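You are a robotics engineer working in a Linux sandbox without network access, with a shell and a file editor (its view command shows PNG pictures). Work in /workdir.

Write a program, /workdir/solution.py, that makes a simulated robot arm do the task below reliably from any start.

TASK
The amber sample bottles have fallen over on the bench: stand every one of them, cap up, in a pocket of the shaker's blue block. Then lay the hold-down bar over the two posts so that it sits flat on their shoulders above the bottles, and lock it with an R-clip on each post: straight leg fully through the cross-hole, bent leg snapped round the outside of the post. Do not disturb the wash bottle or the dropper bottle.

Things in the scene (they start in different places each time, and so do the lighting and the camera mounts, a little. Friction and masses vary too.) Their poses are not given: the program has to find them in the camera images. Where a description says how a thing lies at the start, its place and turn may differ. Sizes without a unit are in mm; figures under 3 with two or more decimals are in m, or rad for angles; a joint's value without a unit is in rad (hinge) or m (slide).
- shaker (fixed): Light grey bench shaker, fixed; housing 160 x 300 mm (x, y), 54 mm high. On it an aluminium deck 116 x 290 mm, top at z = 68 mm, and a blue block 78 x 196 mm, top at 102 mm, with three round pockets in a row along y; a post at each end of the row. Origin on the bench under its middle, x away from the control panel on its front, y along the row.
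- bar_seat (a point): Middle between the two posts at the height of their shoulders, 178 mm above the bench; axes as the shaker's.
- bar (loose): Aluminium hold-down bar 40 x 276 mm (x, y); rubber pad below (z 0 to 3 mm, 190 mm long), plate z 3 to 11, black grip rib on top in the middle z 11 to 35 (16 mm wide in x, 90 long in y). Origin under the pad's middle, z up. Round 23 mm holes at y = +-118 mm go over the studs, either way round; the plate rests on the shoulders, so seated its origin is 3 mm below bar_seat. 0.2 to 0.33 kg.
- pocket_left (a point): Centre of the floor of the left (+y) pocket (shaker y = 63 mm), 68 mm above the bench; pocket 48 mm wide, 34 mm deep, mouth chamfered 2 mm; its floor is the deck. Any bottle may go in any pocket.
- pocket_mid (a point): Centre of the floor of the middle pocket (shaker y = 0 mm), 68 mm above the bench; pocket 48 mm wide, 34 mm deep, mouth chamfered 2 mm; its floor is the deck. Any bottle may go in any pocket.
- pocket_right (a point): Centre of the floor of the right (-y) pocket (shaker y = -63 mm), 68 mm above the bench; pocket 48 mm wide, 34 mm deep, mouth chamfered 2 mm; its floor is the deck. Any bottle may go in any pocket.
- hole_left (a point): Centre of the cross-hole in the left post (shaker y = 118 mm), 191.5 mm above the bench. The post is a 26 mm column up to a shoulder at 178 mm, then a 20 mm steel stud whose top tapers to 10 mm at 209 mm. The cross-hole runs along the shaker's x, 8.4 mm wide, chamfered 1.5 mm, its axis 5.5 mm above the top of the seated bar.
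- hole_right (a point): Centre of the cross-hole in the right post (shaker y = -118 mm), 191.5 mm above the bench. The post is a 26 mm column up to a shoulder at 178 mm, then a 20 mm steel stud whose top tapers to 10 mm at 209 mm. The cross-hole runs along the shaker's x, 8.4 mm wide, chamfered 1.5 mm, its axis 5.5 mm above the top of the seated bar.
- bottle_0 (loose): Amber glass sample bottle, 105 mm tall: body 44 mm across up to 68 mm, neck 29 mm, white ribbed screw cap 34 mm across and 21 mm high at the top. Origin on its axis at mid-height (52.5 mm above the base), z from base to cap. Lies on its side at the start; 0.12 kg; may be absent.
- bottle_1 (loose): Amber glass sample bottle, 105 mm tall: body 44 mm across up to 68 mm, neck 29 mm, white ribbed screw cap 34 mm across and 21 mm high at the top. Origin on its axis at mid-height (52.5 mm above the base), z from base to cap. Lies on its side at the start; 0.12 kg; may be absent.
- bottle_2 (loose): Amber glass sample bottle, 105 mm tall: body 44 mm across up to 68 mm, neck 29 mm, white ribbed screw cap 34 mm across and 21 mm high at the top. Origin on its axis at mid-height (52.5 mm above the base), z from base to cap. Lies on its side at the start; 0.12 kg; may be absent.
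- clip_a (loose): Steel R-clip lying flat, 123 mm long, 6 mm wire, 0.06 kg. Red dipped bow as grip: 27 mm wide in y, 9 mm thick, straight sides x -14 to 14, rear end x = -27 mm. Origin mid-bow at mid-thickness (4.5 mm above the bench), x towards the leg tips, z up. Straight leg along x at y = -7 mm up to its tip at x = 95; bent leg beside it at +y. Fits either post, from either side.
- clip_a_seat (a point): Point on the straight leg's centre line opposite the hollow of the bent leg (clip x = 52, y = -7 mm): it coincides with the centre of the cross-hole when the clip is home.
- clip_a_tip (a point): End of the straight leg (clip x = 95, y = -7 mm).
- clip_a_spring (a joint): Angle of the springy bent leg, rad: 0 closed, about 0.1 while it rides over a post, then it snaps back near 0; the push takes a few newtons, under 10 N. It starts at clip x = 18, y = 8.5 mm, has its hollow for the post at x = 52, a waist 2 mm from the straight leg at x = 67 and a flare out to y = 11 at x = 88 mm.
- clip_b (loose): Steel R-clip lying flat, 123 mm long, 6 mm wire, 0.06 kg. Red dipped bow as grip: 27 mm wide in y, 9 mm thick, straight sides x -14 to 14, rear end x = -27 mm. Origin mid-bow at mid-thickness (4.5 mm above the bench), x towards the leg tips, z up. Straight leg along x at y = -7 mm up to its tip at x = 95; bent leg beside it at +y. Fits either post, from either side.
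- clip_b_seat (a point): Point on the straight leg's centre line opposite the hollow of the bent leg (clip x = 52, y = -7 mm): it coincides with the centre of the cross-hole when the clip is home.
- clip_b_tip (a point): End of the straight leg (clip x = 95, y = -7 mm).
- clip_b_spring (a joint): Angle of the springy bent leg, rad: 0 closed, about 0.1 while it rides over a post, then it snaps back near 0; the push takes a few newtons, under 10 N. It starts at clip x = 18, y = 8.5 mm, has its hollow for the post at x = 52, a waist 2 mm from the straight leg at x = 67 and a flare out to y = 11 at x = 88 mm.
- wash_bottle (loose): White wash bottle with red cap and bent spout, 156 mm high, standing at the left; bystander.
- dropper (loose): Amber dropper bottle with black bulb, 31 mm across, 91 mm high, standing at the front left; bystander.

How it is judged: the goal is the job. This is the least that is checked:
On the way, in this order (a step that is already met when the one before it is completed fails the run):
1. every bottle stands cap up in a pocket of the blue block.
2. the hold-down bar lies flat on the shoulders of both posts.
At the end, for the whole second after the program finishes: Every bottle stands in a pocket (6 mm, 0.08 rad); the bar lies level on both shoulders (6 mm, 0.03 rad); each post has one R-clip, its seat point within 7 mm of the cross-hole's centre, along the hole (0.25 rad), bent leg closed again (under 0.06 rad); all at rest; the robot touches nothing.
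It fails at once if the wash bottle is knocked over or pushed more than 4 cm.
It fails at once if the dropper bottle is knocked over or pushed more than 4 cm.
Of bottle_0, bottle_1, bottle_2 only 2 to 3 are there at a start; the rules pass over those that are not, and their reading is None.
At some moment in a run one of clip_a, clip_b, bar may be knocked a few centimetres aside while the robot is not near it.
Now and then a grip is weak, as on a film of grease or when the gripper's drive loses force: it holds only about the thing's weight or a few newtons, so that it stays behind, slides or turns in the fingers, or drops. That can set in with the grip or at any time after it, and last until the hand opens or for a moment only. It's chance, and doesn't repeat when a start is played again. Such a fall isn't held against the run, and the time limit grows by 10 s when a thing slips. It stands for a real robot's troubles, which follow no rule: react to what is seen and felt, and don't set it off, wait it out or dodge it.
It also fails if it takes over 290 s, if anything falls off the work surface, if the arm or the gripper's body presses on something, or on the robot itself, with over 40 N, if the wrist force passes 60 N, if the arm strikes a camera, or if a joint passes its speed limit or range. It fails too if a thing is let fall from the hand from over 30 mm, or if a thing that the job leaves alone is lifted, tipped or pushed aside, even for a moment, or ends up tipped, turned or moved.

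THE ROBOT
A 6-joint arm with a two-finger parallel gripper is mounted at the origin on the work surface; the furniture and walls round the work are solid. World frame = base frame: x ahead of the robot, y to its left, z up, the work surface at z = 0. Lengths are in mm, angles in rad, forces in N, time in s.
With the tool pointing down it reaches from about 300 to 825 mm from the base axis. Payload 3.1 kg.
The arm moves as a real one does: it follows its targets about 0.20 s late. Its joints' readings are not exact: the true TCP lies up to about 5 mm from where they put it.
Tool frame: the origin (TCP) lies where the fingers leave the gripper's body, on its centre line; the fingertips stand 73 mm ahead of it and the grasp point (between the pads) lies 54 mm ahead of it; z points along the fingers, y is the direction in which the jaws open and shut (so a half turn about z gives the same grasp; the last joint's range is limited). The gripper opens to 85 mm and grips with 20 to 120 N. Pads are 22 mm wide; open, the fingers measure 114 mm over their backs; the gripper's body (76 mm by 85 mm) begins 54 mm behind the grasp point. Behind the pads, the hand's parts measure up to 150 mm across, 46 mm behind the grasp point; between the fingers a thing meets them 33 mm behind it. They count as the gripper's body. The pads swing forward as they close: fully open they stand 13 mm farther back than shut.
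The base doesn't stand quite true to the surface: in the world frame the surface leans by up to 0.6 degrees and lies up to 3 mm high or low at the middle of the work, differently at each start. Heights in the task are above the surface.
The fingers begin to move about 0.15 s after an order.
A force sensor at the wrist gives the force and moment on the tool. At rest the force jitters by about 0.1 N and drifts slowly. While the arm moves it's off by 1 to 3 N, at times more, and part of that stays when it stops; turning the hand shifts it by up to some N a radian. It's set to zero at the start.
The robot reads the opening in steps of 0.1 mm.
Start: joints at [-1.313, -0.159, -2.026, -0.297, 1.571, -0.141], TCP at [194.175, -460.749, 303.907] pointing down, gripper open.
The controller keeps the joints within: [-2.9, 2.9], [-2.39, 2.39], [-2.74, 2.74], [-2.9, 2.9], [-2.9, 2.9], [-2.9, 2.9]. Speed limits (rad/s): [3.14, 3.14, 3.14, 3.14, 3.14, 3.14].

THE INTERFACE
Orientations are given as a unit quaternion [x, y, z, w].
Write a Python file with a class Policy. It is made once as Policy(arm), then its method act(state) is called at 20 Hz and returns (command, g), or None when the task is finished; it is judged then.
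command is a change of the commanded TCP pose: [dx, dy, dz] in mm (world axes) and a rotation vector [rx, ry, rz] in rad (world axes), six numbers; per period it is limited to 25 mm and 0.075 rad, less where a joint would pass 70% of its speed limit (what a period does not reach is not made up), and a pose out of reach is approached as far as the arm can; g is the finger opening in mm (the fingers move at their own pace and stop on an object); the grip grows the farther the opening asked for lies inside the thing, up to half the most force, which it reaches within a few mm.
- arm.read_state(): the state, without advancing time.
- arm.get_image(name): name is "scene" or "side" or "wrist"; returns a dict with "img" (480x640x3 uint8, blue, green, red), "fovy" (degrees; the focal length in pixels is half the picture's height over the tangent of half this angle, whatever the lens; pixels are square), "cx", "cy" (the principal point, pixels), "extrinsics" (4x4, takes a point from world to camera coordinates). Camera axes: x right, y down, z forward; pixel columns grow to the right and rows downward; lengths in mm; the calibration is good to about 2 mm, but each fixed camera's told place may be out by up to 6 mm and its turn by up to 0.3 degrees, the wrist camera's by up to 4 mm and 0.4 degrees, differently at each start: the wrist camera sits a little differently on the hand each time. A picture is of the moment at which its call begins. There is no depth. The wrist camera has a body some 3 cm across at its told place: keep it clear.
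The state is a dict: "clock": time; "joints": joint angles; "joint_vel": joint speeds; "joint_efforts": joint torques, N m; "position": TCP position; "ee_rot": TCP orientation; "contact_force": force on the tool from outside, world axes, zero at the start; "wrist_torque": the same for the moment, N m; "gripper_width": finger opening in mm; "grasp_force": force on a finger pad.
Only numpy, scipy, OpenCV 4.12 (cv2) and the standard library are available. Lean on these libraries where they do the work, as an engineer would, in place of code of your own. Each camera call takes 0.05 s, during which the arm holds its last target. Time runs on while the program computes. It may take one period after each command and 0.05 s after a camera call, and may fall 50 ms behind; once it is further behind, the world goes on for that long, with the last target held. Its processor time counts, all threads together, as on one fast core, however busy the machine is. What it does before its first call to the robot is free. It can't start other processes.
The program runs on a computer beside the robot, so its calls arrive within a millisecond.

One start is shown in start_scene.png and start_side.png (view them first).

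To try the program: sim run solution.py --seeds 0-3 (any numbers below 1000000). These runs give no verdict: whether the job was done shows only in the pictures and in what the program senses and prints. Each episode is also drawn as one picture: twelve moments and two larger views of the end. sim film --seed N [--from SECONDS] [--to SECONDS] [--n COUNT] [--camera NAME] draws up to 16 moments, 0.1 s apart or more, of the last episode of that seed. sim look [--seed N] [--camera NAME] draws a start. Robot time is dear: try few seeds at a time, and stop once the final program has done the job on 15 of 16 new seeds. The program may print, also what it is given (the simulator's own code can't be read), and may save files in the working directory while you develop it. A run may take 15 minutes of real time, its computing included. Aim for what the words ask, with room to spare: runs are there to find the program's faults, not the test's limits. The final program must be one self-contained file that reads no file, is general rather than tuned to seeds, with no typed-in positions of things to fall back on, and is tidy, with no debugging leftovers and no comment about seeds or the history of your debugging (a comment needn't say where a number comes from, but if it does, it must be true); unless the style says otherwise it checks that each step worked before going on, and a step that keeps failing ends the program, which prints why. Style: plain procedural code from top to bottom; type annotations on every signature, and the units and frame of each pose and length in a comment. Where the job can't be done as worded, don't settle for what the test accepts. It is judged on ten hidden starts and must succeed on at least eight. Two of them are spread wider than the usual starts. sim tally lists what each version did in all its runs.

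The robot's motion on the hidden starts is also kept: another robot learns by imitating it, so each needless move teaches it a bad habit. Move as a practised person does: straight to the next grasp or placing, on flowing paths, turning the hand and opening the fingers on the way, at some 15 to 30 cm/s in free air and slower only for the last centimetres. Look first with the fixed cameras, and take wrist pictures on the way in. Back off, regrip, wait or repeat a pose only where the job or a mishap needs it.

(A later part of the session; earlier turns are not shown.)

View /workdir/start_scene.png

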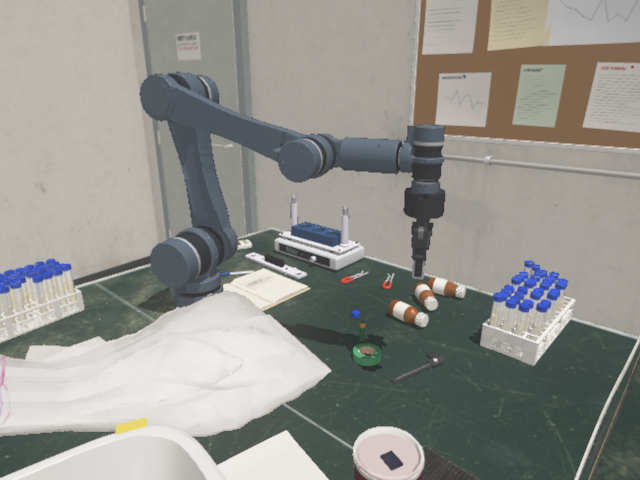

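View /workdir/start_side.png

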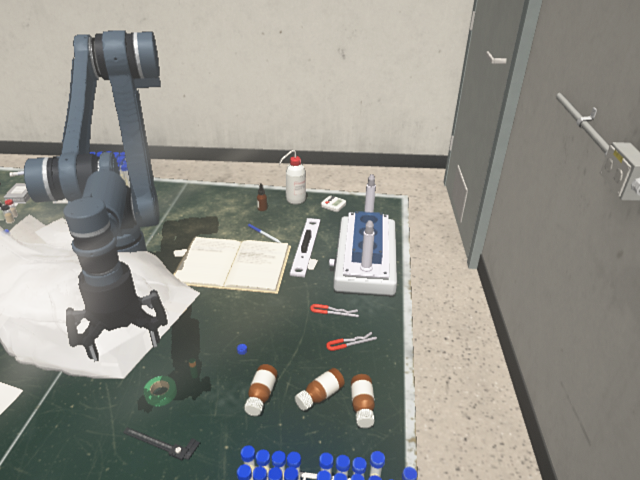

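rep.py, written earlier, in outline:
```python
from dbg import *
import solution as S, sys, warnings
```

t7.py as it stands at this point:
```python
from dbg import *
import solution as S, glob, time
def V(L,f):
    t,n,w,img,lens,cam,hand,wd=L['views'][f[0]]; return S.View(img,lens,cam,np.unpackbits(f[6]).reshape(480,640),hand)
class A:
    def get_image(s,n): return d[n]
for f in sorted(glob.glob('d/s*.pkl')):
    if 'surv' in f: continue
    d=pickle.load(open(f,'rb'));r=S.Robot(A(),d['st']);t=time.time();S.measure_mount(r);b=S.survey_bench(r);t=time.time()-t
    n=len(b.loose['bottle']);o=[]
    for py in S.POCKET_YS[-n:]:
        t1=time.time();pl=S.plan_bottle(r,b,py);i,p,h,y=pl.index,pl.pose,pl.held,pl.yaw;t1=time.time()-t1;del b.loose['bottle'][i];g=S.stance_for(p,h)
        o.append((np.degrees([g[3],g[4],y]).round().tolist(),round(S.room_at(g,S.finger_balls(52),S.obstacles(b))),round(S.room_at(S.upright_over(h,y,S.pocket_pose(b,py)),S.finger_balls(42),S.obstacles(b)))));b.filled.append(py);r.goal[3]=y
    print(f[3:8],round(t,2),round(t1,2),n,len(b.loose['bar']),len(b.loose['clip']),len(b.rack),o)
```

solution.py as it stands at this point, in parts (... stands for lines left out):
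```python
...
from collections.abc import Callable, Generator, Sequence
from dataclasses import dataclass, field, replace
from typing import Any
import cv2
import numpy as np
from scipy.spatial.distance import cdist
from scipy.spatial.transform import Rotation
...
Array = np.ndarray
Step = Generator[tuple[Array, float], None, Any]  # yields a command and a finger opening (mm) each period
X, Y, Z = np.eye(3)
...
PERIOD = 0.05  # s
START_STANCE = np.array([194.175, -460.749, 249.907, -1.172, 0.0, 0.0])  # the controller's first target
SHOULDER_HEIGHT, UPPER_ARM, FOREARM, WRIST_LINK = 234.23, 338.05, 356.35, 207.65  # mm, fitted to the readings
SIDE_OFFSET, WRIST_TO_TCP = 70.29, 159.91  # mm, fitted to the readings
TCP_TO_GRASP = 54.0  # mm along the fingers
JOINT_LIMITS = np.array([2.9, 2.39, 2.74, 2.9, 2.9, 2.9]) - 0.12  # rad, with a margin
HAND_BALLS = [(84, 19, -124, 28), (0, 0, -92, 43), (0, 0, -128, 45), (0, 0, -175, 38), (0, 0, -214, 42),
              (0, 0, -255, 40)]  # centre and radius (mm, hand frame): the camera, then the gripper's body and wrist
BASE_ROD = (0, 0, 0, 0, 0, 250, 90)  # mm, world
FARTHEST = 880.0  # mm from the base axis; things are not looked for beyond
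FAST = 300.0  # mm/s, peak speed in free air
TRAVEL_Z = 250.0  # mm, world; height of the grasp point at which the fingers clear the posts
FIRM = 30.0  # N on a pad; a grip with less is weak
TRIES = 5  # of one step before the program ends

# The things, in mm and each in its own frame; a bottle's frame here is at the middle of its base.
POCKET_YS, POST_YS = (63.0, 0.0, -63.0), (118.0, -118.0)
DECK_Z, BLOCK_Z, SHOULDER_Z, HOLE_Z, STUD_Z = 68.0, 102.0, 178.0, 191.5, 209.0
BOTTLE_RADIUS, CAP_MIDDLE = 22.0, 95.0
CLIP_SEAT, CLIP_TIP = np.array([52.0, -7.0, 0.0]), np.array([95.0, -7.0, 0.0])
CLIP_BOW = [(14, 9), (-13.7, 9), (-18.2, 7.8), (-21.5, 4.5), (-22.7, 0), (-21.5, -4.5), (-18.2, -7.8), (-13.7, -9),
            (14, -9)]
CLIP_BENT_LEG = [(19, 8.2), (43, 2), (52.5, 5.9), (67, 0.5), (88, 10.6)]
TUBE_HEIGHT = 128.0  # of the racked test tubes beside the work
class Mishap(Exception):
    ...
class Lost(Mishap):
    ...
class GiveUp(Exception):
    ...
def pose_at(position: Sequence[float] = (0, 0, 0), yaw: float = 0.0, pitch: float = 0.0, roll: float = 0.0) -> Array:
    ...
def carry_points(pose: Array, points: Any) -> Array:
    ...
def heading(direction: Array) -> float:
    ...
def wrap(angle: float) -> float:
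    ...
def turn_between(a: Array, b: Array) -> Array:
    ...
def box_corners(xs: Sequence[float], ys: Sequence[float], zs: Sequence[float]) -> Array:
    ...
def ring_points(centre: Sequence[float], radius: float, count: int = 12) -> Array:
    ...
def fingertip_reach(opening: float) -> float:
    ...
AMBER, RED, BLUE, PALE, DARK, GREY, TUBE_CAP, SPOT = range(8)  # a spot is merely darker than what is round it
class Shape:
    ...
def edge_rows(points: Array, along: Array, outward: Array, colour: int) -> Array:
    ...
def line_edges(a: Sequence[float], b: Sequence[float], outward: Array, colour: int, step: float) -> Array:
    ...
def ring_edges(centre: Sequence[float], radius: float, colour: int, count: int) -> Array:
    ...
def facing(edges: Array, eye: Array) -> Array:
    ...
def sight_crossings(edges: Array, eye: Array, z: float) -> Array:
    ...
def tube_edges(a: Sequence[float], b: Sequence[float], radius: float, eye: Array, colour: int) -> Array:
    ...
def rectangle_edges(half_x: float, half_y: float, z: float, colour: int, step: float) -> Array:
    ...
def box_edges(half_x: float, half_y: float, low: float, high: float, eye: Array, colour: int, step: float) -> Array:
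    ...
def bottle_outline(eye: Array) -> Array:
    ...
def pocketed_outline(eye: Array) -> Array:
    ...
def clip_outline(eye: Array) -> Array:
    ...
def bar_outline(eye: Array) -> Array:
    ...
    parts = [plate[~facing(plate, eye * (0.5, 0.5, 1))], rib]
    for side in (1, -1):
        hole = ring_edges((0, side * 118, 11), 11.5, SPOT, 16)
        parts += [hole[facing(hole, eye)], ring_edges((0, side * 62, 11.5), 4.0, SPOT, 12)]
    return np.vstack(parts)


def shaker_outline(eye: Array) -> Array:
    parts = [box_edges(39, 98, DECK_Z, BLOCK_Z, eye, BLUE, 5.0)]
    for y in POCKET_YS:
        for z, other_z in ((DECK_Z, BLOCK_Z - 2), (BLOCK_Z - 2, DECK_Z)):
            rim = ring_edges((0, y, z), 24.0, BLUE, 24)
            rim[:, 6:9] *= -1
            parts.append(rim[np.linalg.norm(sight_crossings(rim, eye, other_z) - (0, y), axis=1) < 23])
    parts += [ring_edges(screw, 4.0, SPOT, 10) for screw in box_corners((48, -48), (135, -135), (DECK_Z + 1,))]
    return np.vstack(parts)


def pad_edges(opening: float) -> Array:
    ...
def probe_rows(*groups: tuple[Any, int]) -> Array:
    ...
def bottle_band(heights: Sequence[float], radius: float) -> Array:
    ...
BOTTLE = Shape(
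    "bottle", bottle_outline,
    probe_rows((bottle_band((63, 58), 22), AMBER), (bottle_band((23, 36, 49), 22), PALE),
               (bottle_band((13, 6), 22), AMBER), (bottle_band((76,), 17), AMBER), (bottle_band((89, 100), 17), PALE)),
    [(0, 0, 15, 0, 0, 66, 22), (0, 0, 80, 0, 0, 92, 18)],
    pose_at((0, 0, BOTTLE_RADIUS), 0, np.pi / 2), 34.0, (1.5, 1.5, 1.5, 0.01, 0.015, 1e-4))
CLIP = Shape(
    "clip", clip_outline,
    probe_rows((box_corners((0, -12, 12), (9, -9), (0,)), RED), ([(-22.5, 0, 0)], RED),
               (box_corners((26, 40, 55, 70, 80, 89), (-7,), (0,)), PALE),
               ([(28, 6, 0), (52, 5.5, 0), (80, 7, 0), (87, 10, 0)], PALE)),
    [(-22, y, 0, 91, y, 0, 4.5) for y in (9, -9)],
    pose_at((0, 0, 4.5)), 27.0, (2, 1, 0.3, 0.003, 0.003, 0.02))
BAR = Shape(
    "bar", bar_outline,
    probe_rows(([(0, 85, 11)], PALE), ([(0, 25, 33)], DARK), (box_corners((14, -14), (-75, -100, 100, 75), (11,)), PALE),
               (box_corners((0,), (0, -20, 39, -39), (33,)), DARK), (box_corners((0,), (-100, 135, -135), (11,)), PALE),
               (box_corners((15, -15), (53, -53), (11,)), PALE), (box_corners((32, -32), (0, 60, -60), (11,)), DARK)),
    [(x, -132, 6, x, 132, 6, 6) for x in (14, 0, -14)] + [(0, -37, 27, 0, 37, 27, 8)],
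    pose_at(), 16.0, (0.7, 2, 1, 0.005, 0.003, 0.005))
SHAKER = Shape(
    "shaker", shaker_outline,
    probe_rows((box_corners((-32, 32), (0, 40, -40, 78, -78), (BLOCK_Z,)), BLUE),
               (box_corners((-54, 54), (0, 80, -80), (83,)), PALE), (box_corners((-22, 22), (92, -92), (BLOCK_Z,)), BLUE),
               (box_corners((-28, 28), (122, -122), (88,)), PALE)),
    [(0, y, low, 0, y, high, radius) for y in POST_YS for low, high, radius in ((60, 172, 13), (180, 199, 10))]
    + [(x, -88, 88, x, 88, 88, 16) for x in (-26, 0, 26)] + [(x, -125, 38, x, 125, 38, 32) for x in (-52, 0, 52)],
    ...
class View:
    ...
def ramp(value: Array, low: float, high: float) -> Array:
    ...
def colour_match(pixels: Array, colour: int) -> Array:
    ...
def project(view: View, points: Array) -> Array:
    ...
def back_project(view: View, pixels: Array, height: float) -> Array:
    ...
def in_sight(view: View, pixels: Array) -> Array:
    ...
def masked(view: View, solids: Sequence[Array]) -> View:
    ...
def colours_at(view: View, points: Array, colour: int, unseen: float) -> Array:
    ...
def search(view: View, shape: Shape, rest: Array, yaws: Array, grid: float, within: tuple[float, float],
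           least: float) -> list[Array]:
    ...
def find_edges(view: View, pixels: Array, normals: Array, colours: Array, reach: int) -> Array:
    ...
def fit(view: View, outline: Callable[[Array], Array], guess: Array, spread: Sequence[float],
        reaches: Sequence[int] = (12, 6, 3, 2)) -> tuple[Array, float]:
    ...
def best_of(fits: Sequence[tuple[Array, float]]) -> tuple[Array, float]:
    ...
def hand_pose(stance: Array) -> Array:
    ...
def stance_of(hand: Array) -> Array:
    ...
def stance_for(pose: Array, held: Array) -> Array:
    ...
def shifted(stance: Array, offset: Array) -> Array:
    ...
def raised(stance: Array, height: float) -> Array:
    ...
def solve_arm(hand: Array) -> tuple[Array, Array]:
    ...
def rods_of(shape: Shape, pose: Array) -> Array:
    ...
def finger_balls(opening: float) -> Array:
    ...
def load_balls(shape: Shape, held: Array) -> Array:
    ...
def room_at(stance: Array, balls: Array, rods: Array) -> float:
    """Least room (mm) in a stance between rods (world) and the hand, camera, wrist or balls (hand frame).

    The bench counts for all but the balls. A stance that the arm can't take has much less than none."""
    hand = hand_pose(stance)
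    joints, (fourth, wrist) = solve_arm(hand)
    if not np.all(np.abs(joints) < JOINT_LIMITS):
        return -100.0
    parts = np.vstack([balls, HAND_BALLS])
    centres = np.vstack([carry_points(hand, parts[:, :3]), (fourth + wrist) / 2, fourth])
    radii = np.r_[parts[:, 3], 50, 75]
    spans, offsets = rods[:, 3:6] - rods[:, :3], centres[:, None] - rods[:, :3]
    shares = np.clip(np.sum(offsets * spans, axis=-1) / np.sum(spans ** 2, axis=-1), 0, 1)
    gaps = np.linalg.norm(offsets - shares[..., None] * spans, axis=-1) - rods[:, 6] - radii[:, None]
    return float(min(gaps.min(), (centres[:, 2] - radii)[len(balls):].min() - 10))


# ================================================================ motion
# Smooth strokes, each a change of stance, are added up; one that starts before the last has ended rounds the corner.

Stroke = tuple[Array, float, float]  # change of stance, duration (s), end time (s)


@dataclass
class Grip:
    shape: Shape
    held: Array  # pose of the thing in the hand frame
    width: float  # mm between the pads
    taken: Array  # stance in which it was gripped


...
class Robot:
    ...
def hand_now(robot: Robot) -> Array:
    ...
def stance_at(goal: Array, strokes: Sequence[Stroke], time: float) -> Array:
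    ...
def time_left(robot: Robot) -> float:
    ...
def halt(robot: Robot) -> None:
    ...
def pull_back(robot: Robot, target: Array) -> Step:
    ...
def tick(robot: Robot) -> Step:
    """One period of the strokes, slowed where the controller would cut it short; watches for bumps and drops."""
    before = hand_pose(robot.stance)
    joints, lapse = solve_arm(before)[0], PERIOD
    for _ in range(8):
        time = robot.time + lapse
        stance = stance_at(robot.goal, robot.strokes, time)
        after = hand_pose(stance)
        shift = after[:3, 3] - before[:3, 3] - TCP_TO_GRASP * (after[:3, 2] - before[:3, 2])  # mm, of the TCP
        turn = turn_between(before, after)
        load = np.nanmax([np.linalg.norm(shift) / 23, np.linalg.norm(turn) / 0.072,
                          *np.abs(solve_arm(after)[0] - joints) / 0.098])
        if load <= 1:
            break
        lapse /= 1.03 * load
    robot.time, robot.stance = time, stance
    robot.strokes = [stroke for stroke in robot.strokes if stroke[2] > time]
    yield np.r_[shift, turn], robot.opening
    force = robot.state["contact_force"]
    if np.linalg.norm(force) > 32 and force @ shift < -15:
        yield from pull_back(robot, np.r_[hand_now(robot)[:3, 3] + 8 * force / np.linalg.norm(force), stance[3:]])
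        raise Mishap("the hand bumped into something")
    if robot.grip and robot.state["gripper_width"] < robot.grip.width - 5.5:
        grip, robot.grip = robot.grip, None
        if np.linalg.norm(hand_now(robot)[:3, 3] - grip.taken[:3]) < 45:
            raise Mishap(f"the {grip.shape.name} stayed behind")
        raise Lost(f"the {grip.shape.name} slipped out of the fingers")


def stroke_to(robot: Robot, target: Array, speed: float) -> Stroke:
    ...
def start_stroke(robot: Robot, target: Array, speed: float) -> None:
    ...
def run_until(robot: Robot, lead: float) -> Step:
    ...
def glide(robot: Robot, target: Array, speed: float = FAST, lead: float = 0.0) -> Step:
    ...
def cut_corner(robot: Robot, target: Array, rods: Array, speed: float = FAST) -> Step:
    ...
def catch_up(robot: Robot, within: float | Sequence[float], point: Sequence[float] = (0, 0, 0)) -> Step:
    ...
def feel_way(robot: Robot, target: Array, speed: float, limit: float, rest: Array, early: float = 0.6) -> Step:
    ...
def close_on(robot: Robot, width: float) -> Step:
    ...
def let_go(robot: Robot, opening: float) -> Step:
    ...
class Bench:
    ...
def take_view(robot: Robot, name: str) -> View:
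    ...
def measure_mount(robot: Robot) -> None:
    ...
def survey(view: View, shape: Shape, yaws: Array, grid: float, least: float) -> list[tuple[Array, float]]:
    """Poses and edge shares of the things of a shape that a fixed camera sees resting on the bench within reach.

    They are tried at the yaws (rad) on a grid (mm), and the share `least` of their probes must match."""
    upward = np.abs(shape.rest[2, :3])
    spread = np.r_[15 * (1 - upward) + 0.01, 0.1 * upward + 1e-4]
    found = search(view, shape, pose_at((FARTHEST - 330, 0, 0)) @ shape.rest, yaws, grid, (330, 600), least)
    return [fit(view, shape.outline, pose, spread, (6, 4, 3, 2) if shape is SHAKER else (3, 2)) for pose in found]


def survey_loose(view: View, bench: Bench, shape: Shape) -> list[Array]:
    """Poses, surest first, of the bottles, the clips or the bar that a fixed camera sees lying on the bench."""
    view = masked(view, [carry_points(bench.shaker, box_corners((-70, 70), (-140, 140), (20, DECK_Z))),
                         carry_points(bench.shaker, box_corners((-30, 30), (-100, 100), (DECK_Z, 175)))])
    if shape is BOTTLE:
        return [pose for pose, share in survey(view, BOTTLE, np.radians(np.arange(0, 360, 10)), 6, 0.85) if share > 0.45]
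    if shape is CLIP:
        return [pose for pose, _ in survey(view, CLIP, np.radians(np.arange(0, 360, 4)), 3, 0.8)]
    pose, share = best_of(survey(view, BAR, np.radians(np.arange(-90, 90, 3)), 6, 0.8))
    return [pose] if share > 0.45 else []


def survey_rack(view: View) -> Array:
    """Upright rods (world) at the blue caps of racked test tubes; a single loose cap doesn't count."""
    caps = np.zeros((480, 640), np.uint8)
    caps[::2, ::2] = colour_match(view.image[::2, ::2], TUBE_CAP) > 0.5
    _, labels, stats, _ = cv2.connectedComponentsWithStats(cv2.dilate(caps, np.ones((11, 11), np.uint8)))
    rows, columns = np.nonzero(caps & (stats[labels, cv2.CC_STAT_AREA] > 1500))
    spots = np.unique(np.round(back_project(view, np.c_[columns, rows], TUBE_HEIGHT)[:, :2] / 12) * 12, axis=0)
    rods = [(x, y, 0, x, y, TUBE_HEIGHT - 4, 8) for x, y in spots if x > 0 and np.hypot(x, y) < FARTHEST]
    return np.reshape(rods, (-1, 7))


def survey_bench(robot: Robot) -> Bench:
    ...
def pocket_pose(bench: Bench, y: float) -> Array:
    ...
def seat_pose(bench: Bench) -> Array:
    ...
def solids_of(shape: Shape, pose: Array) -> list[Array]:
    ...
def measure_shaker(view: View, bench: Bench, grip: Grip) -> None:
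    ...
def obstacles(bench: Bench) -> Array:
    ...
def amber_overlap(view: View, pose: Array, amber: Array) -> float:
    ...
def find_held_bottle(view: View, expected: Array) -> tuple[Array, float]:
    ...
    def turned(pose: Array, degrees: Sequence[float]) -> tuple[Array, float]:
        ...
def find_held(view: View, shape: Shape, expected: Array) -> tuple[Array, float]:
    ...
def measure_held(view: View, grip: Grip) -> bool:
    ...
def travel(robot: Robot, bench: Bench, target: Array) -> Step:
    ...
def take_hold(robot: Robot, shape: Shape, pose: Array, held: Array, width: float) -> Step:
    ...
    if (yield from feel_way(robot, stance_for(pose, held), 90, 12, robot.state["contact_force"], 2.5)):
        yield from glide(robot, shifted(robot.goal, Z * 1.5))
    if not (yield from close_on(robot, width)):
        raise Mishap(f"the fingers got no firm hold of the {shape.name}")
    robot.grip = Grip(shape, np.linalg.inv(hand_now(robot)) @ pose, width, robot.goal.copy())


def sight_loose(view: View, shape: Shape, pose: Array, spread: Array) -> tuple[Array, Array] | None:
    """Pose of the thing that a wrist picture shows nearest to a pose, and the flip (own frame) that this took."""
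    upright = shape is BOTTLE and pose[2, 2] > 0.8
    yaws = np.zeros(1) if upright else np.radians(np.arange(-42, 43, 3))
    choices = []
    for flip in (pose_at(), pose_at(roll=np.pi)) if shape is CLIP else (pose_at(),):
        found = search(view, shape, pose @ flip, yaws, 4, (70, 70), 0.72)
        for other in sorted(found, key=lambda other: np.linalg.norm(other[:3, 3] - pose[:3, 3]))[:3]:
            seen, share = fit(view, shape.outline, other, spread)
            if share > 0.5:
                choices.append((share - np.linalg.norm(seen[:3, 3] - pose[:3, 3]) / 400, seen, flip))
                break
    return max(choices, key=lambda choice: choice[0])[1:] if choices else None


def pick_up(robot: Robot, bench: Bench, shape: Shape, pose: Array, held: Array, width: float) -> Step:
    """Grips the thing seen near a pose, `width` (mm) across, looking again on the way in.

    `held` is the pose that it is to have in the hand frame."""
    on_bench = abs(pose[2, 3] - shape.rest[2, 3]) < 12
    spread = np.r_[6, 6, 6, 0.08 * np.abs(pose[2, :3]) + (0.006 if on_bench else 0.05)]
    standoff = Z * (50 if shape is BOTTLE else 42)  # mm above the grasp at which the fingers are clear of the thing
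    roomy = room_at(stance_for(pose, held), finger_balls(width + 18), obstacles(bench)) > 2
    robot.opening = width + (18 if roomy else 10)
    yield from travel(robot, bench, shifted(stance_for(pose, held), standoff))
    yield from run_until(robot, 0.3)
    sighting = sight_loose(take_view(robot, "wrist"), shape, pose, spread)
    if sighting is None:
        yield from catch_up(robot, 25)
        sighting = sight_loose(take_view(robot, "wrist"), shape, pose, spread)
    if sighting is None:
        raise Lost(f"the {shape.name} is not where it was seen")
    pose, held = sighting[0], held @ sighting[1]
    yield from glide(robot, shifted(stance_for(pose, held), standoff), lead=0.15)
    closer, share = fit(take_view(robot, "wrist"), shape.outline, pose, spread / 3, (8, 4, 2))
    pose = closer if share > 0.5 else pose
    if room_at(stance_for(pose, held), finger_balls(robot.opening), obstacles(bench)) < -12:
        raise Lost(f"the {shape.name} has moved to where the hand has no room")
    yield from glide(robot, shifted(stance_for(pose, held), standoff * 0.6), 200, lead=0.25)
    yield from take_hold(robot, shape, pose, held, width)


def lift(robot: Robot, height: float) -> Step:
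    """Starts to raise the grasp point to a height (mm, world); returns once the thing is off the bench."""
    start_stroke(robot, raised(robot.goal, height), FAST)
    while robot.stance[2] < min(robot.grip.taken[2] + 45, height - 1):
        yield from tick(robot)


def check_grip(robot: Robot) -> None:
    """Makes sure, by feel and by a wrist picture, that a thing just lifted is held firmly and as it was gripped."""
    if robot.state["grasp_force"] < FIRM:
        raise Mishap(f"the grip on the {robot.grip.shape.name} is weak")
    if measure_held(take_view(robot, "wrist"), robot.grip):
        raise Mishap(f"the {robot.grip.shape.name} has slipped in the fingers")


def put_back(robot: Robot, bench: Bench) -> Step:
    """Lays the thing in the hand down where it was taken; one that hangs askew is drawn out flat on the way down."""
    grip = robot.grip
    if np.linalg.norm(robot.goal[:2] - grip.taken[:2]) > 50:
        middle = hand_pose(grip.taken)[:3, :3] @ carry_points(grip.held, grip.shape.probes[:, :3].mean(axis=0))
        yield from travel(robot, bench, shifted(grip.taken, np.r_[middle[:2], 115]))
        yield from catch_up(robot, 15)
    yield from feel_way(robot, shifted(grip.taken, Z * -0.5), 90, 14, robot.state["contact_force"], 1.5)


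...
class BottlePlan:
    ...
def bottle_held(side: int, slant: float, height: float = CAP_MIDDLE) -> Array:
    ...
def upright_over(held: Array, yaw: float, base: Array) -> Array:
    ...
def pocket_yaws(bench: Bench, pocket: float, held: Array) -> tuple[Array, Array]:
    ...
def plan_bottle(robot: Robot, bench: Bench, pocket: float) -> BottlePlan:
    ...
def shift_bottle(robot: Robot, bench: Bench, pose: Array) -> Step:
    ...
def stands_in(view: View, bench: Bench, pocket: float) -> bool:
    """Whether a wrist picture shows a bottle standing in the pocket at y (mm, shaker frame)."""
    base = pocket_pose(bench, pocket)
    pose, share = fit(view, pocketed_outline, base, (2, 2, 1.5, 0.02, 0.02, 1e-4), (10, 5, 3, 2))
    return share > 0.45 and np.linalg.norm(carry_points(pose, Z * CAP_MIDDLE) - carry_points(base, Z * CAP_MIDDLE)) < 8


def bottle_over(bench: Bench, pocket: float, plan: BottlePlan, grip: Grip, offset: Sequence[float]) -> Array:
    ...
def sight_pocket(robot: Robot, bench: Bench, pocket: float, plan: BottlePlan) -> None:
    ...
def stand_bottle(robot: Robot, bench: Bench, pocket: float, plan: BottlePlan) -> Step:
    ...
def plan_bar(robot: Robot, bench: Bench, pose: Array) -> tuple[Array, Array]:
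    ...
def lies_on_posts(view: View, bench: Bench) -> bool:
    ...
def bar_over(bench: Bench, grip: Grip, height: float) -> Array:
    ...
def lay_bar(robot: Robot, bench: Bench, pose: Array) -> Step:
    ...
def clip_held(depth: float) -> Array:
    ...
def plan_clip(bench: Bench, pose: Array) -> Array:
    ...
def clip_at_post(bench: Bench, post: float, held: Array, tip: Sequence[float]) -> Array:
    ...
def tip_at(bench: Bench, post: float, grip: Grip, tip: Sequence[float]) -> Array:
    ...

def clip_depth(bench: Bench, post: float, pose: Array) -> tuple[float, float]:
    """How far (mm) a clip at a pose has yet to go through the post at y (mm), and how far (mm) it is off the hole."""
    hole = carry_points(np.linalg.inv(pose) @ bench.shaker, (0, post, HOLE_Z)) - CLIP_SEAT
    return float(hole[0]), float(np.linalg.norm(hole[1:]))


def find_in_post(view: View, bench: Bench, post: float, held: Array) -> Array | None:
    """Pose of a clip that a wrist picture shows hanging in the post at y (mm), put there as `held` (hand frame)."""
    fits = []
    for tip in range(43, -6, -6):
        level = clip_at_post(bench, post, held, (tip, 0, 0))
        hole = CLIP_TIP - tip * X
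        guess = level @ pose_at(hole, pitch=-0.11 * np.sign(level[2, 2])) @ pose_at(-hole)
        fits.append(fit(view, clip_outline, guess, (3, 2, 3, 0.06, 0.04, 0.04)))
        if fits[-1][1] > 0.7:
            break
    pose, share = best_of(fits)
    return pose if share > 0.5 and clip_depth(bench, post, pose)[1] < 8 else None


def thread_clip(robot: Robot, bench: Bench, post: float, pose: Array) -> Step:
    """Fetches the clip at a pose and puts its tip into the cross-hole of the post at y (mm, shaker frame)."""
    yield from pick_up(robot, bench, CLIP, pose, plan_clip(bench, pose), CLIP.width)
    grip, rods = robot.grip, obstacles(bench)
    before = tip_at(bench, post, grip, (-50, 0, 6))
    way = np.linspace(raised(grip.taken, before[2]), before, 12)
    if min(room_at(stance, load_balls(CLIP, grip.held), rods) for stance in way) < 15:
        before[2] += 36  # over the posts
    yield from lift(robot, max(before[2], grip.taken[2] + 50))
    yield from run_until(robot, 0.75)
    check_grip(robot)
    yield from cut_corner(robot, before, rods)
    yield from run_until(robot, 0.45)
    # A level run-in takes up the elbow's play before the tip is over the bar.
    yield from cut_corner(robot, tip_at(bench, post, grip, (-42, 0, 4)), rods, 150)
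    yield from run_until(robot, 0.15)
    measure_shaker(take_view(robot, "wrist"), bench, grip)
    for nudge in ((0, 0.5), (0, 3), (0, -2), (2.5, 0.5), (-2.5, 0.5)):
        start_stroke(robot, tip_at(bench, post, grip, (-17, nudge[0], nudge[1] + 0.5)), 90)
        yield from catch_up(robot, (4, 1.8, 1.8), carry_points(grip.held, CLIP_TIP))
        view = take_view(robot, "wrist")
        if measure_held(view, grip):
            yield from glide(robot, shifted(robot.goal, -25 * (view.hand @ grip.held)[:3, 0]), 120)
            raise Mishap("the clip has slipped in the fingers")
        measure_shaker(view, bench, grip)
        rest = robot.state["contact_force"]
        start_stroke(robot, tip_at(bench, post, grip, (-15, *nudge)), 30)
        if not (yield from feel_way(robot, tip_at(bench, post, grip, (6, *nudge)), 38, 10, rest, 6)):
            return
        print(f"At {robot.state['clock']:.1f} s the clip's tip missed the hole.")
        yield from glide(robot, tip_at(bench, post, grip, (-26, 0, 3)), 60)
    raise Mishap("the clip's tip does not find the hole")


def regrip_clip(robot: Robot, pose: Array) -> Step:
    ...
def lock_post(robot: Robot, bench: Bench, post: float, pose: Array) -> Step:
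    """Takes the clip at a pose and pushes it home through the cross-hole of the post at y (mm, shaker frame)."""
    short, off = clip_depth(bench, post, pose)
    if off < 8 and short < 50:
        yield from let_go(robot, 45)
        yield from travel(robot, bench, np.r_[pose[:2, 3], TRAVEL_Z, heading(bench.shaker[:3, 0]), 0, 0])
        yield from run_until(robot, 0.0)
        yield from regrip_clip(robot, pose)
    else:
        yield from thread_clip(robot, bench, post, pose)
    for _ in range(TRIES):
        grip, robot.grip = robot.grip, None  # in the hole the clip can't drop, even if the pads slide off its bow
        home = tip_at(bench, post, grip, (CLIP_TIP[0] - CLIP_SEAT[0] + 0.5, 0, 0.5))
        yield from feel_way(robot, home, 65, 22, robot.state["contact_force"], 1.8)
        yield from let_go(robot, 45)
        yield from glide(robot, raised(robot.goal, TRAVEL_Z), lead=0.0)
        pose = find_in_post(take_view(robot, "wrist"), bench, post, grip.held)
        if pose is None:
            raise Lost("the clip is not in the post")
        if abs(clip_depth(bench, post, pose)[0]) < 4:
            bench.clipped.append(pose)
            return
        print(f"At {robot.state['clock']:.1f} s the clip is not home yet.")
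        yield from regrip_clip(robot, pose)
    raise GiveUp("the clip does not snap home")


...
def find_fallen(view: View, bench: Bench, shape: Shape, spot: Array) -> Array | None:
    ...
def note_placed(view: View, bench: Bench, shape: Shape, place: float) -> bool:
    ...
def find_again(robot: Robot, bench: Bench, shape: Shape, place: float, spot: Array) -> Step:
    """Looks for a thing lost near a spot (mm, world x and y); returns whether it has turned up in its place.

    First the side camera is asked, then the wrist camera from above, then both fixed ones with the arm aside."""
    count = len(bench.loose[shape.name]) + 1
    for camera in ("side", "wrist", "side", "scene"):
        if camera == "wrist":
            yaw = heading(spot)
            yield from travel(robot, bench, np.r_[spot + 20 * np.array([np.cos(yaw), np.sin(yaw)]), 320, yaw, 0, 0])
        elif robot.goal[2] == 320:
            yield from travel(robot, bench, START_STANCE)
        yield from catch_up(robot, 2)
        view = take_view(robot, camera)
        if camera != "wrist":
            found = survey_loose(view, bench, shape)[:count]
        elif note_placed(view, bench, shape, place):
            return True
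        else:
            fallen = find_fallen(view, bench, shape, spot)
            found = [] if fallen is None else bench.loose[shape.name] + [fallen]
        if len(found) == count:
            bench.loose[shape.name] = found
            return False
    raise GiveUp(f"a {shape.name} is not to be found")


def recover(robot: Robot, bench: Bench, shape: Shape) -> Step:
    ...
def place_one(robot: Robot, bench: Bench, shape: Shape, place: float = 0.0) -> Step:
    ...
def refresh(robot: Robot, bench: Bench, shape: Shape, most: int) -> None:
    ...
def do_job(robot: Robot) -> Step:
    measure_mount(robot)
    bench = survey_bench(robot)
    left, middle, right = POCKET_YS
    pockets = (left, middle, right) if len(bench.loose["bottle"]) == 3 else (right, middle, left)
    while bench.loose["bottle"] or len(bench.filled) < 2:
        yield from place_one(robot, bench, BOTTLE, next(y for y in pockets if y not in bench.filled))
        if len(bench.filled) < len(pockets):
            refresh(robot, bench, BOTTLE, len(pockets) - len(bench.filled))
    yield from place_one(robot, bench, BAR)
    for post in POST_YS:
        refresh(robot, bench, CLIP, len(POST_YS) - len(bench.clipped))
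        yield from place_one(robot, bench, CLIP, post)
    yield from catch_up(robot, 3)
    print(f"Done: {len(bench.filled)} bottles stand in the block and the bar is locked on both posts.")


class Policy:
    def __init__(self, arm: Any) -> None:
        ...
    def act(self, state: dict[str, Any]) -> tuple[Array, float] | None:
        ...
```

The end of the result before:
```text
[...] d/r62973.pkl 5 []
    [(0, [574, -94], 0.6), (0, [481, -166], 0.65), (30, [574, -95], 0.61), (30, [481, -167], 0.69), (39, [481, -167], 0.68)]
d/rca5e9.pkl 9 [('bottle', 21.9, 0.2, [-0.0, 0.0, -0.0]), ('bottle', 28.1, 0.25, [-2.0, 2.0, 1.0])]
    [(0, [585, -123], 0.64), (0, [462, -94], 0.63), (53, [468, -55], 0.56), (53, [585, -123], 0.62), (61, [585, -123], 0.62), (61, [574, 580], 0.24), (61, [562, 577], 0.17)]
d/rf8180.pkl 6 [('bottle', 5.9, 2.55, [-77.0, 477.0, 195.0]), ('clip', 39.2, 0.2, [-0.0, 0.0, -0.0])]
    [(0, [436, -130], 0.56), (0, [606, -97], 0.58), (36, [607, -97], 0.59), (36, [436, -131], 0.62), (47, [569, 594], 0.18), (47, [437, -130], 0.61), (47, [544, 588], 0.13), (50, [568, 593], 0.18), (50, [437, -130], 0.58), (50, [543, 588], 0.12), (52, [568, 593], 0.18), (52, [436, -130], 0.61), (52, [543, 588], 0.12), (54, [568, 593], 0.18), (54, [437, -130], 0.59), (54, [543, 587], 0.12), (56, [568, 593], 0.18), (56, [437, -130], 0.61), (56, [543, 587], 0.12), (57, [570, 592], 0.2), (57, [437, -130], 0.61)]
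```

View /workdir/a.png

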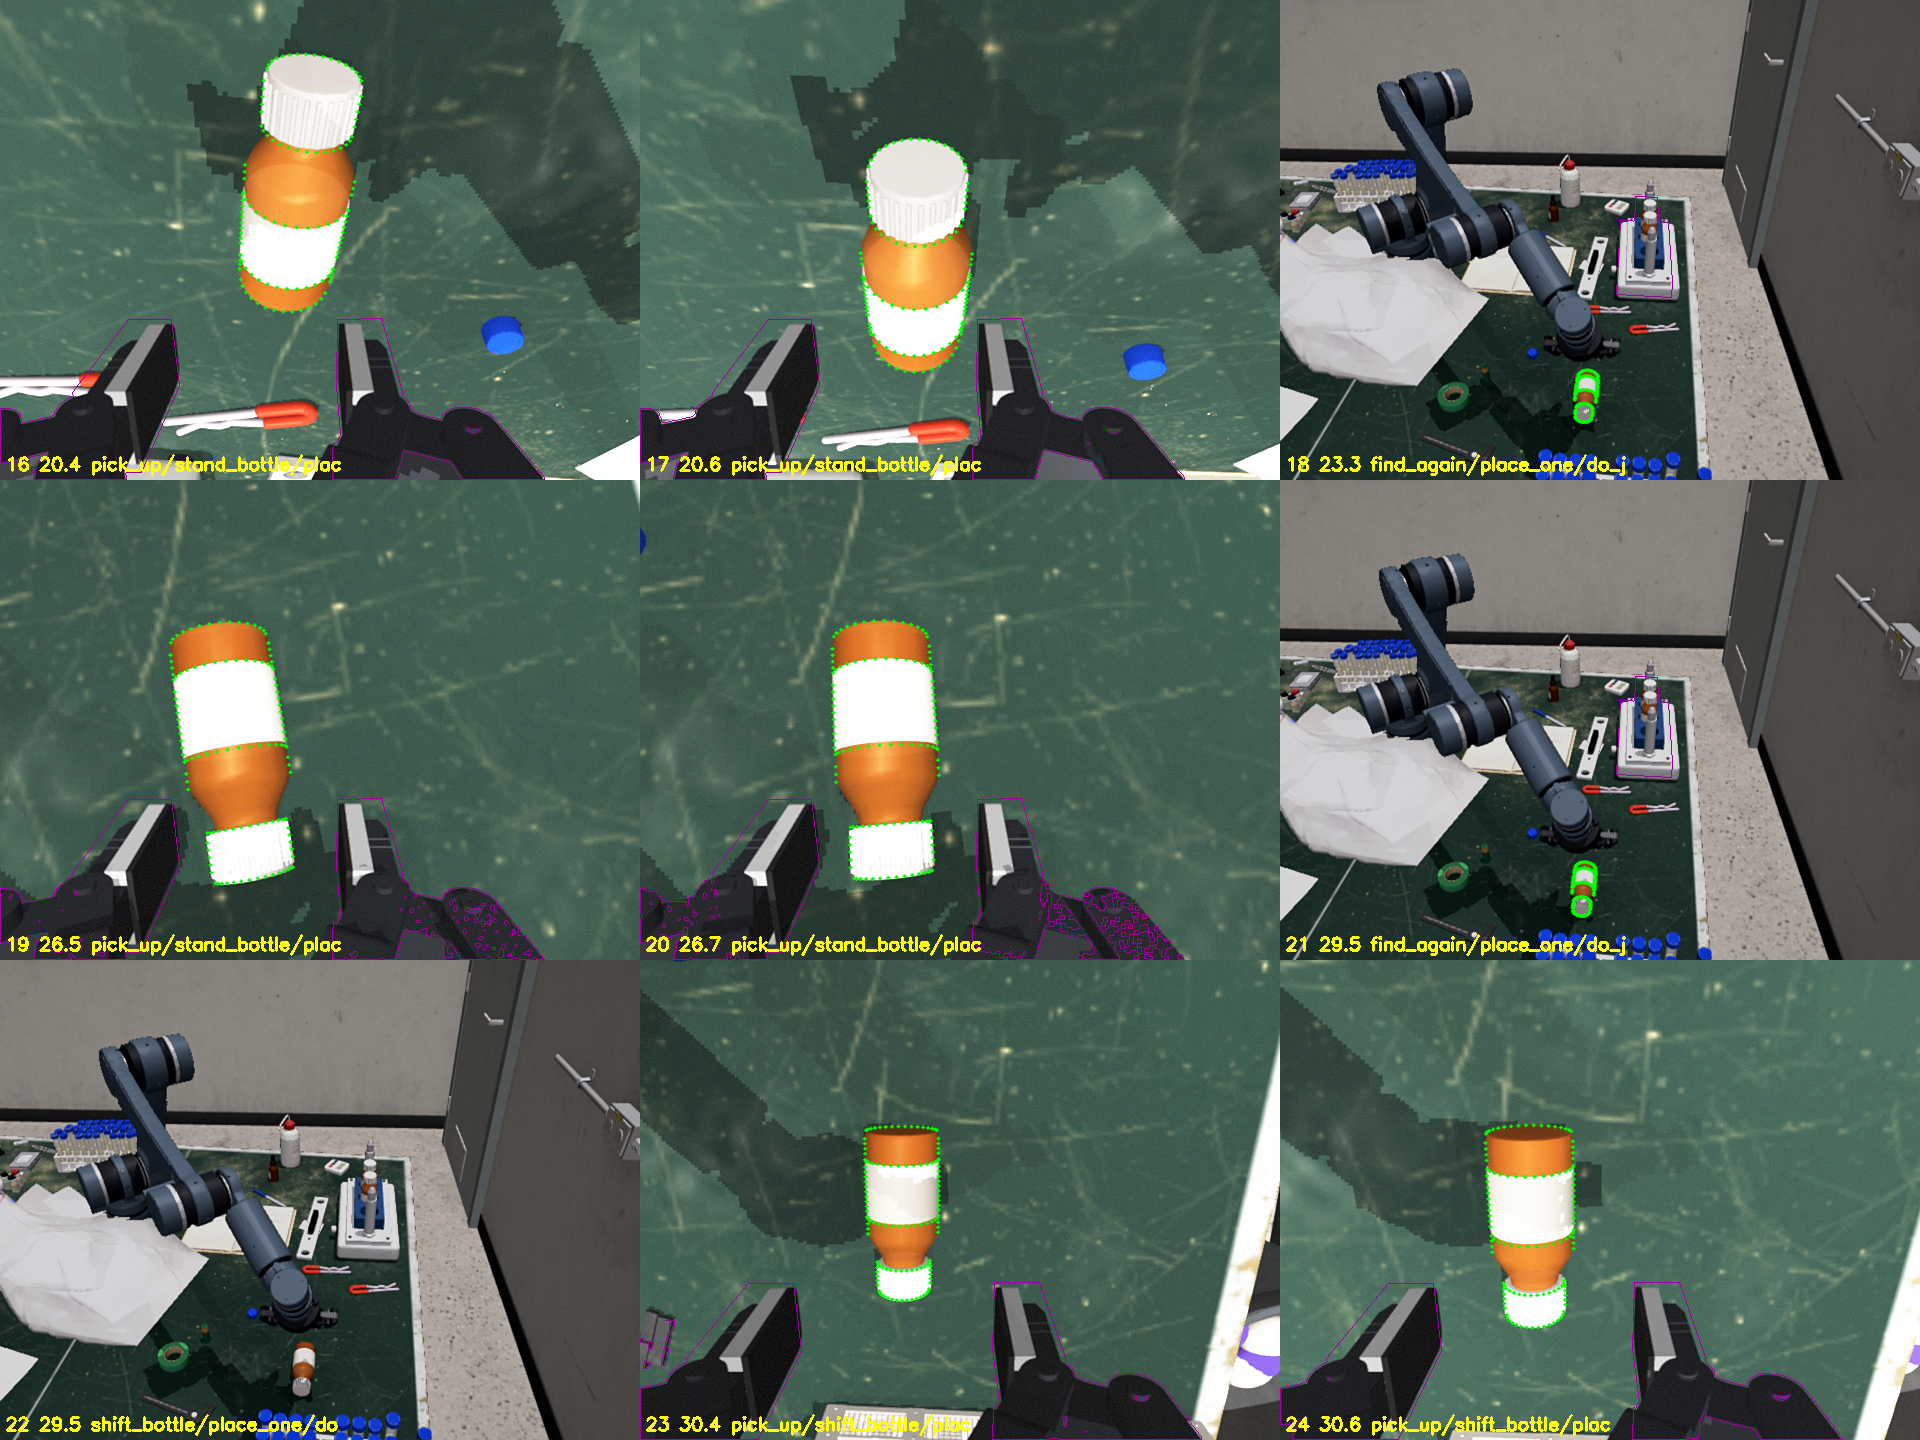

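```bash
cd /workdir && cp solution.py bak7.py && python3 - <<'E'
s=open('solution.py').read()
def rep(a,b):
    global s
    assert s.count(a)==1,(s.count(a),a)
    s=s.replace(a,b)
rep('FIRM = 30.0  # N on a pad; a grip with less is weak\nTRIES = 5','FIRM = 42.0  # N on a pad; a grip with less is weak\nTRIES = 6')
rep('''    taken: Array  # stance in which it was gripped
''','''    taken: Array  # stance in which it was gripped
    slackened: bool = False  # the pads have lost force at some moment, so the thing may have moved between them
''')
rep('''        raise Lost(f"the {grip.shape.name} slipped out of the fingers")
''','''        raise Lost(f"the {grip.shape.name} slipped out of the fingers")
    if robot.grip and robot.state["grasp_force"] < FIRM:
        robot.grip.slackened = True
''')
rep('''    return [fit(view, shape.outline, pose, spread, (6, 4, 3, 2) if shape is SHAKER else (3, 2)) for pose in found]
''','''    fits = [fit(view, shape.outline, pose, spread, (6, 4, 3, 2) if shape is SHAKER else (3, 2)) for pose in found]
    return sorted(fits, key=lambda pair: -pair[1])
''')
a=s.index('    view = masked(view, [carry_points(bench.shaker, box_corners((-70, 70)'); b=s.index('def survey_rack')
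s=s[:a]+'''    solids = [box_corners((-70, 70), (-140, 140), (20, DECK_Z)), box_corners((-30, 30), (-100, 100), (DECK_Z, 175))]
    solids = [carry_points(bench.shaker, solid) for solid in solids]
    solids += [carry_points(pose, box_corners((-45, 110), (-30, 30), (-20, 20))) for pose in bench.clipped]
    turn, step, grid, least = {"bottle": (180, 10, 6, 0.85), "clip": (180, 4, 3, 0.8), "bar": (90, 3, 6, 0.8)}[shape.name]
    fits = survey(masked(view, solids), shape, np.radians(np.arange(-turn, turn, step)), grid, least)
    return [pose for pose, share in fits if share > (0.38 if shape is CLIP else 0.5)]


'''+s[b:]
a=s.index('    upright = shape is BOTTLE and pose[2, 2] > 0.8'); b=s.index('def pick_up')
s=s[:a]+'''    upright = shape is BOTTLE and pose[2, 2] > 0.8
    choices = []
    for within, turn in ((20, 9), (70, 42)):  # mm and degrees: where it was seen, then where it may have been knocked
        yaws = np.zeros(1) if upright else np.radians(np.arange(-turn, turn + 1, 3))
        for flip in (pose_at(), pose_at(roll=np.pi)) if shape is CLIP else (pose_at(),):
            found = search(view, shape, pose @ flip, yaws, 4, (within, within), 0.72)
            for other in sorted(found, key=lambda other: np.linalg.norm(other[:3, 3] - pose[:3, 3]))[:3]:
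                seen, share = fit(view, shape.outline, other, spread)
                if share > 0.55:
                    choices.append((share - np.linalg.norm(seen[:3, 3] - pose[:3, 3]) / 400, seen, flip))
                    break
        if any(score > 0.65 for score, _, _ in choices):
            break
    return max(choices, key=lambda choice: choice[0])[1:] if choices else None


'''+s[b:]
a=s.index('def lift('); b=s.index('def put_back')
s=s[:a]+'''def lift(robot: Robot, height: float) -> Step:
    """Starts to raise the grasp point to a height (mm, world); returns once the lagging hand is under way.

    If the grip gives way as it takes the weight, the hand stays down."""
    grip = robot.grip
    start_stroke(robot, raised(robot.goal, height), FAST)
    while robot.stance[2] < min(grip.taken[2] + 45, height - 1):
        yield from tick(robot)
        if grip.slackened:
            yield from pull_back(robot, shifted(grip.taken, Z * 4))
            raise Mishap(f"the grip on the {grip.shape.name} is weak")


def check_grip(robot: Robot) -> None:
    """Makes sure, by feel and by a wrist picture, that a thing just lifted is held firmly and as it was gripped."""
    if robot.grip.slackened or measure_held(take_view(robot, "wrist"), robot.grip):
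        raise Mishap(f"the {robot.grip.shape.name} has slipped in the fingers")


'''+s[b:]
rep('return share > 0.45 and np.linalg.norm(carry_points(pose, Z * CAP_MIDDLE)','return share > 0.33 and np.linalg.norm(carry_points(pose, Z * CAP_MIDDLE)')
rep('''        if measure_held(view, grip):
            yield from glide(robot, shifted(robot.goal, -25''','''        if grip.slackened or measure_held(view, grip):
            yield from glide(robot, shifted(robot.goal, -25''')
a=s.index('    count = len(bench.loose[shape.name]) + 1'); b=s.index('        view = take_view(robot, camera)')
s=s[:a]+'''    count = len(bench.loose[shape.name]) + 1
    above = np.r_[spot * (1 + 20 / np.linalg.norm(spot)), 320, heading(spot), 0, 0]
    for camera, stance in (("side", None), ("wrist", above), ("side", START_STANCE), ("scene", None)):
        if stance is not None:
            yield from travel(robot, bench, stance)
        yield from catch_up(robot, 2)
'''+s[b:]
rep('''    yield from place_one(robot, bench, BAR)
''','''    refresh(robot, bench, BAR, 1)
    yield from place_one(robot, bench, BAR)
''')
open('solution.py','w').write(s)
E
cat > t10.py <<'E'
import sys,time,glob; sys.argv=['x','f8180']
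import rep
from rep import *
for f in sorted(glob.glob('d/r*.pkl')):
    L=rep.L=pickle.load(open(f,'rb'));o=[]
    sh=[x[4] for x in L['fits'] if x[1]=='shaker_outline' and x[5]>.6][0]
    for i,vw in enumerate(L['views']):
        if vw[1]=='side' and 'refresh' in vw[2]:
            b=S.Bench(sh,np.zeros((0,7)));b.clipped=[x[4] for x in L['fits'] if x[2].startswith('find_in_post') and x[5]>.6 and x[0]<i][-1:]
            r=[]
            for shp in (S.BOTTLE,S.BAR,S.CLIP):
                t=time.process_time();n=len(S.survey_loose(V(i),b,shp));r.append(f'{n}/{time.process_time()-t:.2f}')
            o.append((round(vw[0]),*r))
    print(f,o)
E
python3 t10.py; python3 t7.py | cut -c1-30
```

```text
d/r09742.pkl []
d/r1c637.pkl []
d/r36ac0.pkl [(10, '2/0.05', '1/0.99', '2/0.13'), (20, '1/0.05', '1/0.90', '2/0.19'), (37, '0/0.02', '0/0.83', '2/0.19'), (56, '0/0.03', '0/0.82', '1/0.12')]
d/r3801b.pkl [(9, '2/0.04', '1/0.93', '2/0.16'), (19, '1/0.06', '1/1.03', '2/0.17'), (38, '0/0.03', '0/0.81', '2/0.16'), (50, '0/0.04', '0/0.68', '1/0.09')]
d/r3d173.pkl [(13, '1/0.03', '1/0.80', '2/0.19'), (22, '0/0.03', '0/0.92', '2/0.14'), (29, '0/0.03', '0/0.87', '2/0.18'), (49, '0/0.03', '0/0.79', '1/0.12')]
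d/r62973.pkl [(9, '1/0.03', '1/0.80', '2/0.13'), (23, '0/0.02', '1/0.71', '2/0.16'), (30, '0/0.03', '0/0.87', '2/0.18'), (39, '0/0.02', '0/0.66', '1/0.11')]
d/rca5e9.pkl [(9, '2/0.04', '1/0.87', '2/0.15'), (18, '1/0.05', '1/0.94', '2/0.18'), (53, '0/0.03', '0/0.83', '2/0.15'), (61, '0/0.03', '0/0.81', '1/0.15')]
d/rf8180.pkl [(9, '2/0.04', '1/0.97', '2/0.20'), (18, '1/0.03', '1/0.93', '2/0.19'), (36, '0/0.03', '0/0.81', '2/0.18'), (47, '0/0.02', '0/0.70', '1/0.17')]
0.pkl 1.08 0.05 2 1 2 94 [([-8
1.pkl 0.94 0.07 3 1 2 80 [([-6
1f354 0.98 0.06 3 1 2 68 [([-1
24618 1.05 0.06 2 1 2 82 [([-7
2ef6b 1.03 0.07 3 1 2 66 [([-7
52887 0.93 0.07 3 1 2 28 [([-9
60d1b 1.09 0.06 3 1 2 53 [([-7
621da 1.02 0.05 3 1 2 76 [([-8
632f2 1.0 0.07 3 1 2 70 [([-76
77a0d 1.12 0.08 3 1 2 92 [([-8
884a3 1.37 0.08 2 1 2 97 [([-1
89a1f 1.15 0.07 3 1 2 80 [([-6
cd861 1.03 0.06 2 1 2 30 [([-8
dc716 1.08 0.05 2 1 2 81 [([-9
```

```bash
cd /workdir && sed -i '/^    refresh(robot, bench, BAR, 1)$/d' solution.py && cat > t11.py <<'E'
import sys,time,glob; sys.argv=['x','f8180']
import rep
from rep import *
rng=np.random.default_rng(0)
for f in sorted(glob.glob('d/r*.pkl')):
    L=rep.L=pickle.load(open(f,'rb'));o=[]
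    for shp in (S.BAR,S.CLIP,S.BOTTLE):
      for x in L['fits']:
        if x[1]==shp.outline.__name__ and x[2].startswith('sight_loose') and x[5]>.7:
            v=V(x[0]);v.hidden=np.unpackbits(x[6]).reshape(480,640);true=x[4];r='';T=0
            for k in range(10):
                d=8 if k<3 else 55;a=rng.uniform(0,7)
                p=true.copy();p[:3,:3]=S.pose_at(yaw=rng.uniform(-1,1)*(.03 if k<3 else .4))[:3,:3]@p[:3,:3];p[:2,3]+=d*np.array([np.cos(a),np.sin(a)])*rng.uniform(.5,1)
                t=time.process_time();g=S.sight_loose(v,shp,p,np.r_[6,6,6,.08*np.abs(p[2,:3])+.006]);T=max(T,time.process_time()-t) if k<3 else T
                r+='-' if g is None else 'o' if np.linalg.norm(g[0][:3,3]-true[:3,3])<5 and g[1][2,2]>0 else 'X'
            o.append(f'{shp.name[:2]} {r} {T:.2f}')
    print(f[3:8],o)
E
python3 t11.py
```

```text
09742 []
1c637 []
36ac0 ['ba oooooooooo 0.03', 'cl oooooooooo 0.07', 'cl oooooooooo 0.06', 'cl oooooooooo 0.06', 'bo oooooooooo 0.03', 'bo oooooooooo 0.04']
3801b ['ba oooooooooo 0.04', 'cl oooooooooo 0.05', 'cl oooooooooo 0.06', 'bo oooooooooo 0.03', 'bo oooooooooo 0.03', 'bo oooooooooo 0.03']
3d173 ['ba oooooooooo 0.03', 'cl oooooooooo 0.05', 'cl oooooooooo 0.06', 'bo oooooooooo 0.03', 'bo oooooooooo 0.03']
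62973 ['ba oooooooooo 0.04', 'cl oooooooooo 0.06', 'cl oooooooooo 0.06', 'bo oooooooooo 0.03']
ca5e9 ['ba ooooXoXooo 0.04', 'cl oooooooooo 0.06', 'cl oooooooooo 0.06', 'bo oooooooooo 0.03', 'bo oooooooooo 0.03', 'bo oooooooooo 0.03', 'bo oooooooooo 0.03', 'bo oooooooooo 0.03']
f8180 ['ba oooooooooo 0.03', 'cl oooooooooo 0.05', 'cl oooooooooo 0.05', 'bo oooooXoooo 0.03', 'bo oooooooooo 0.03', 'bo oooooooooo 0.03']
```

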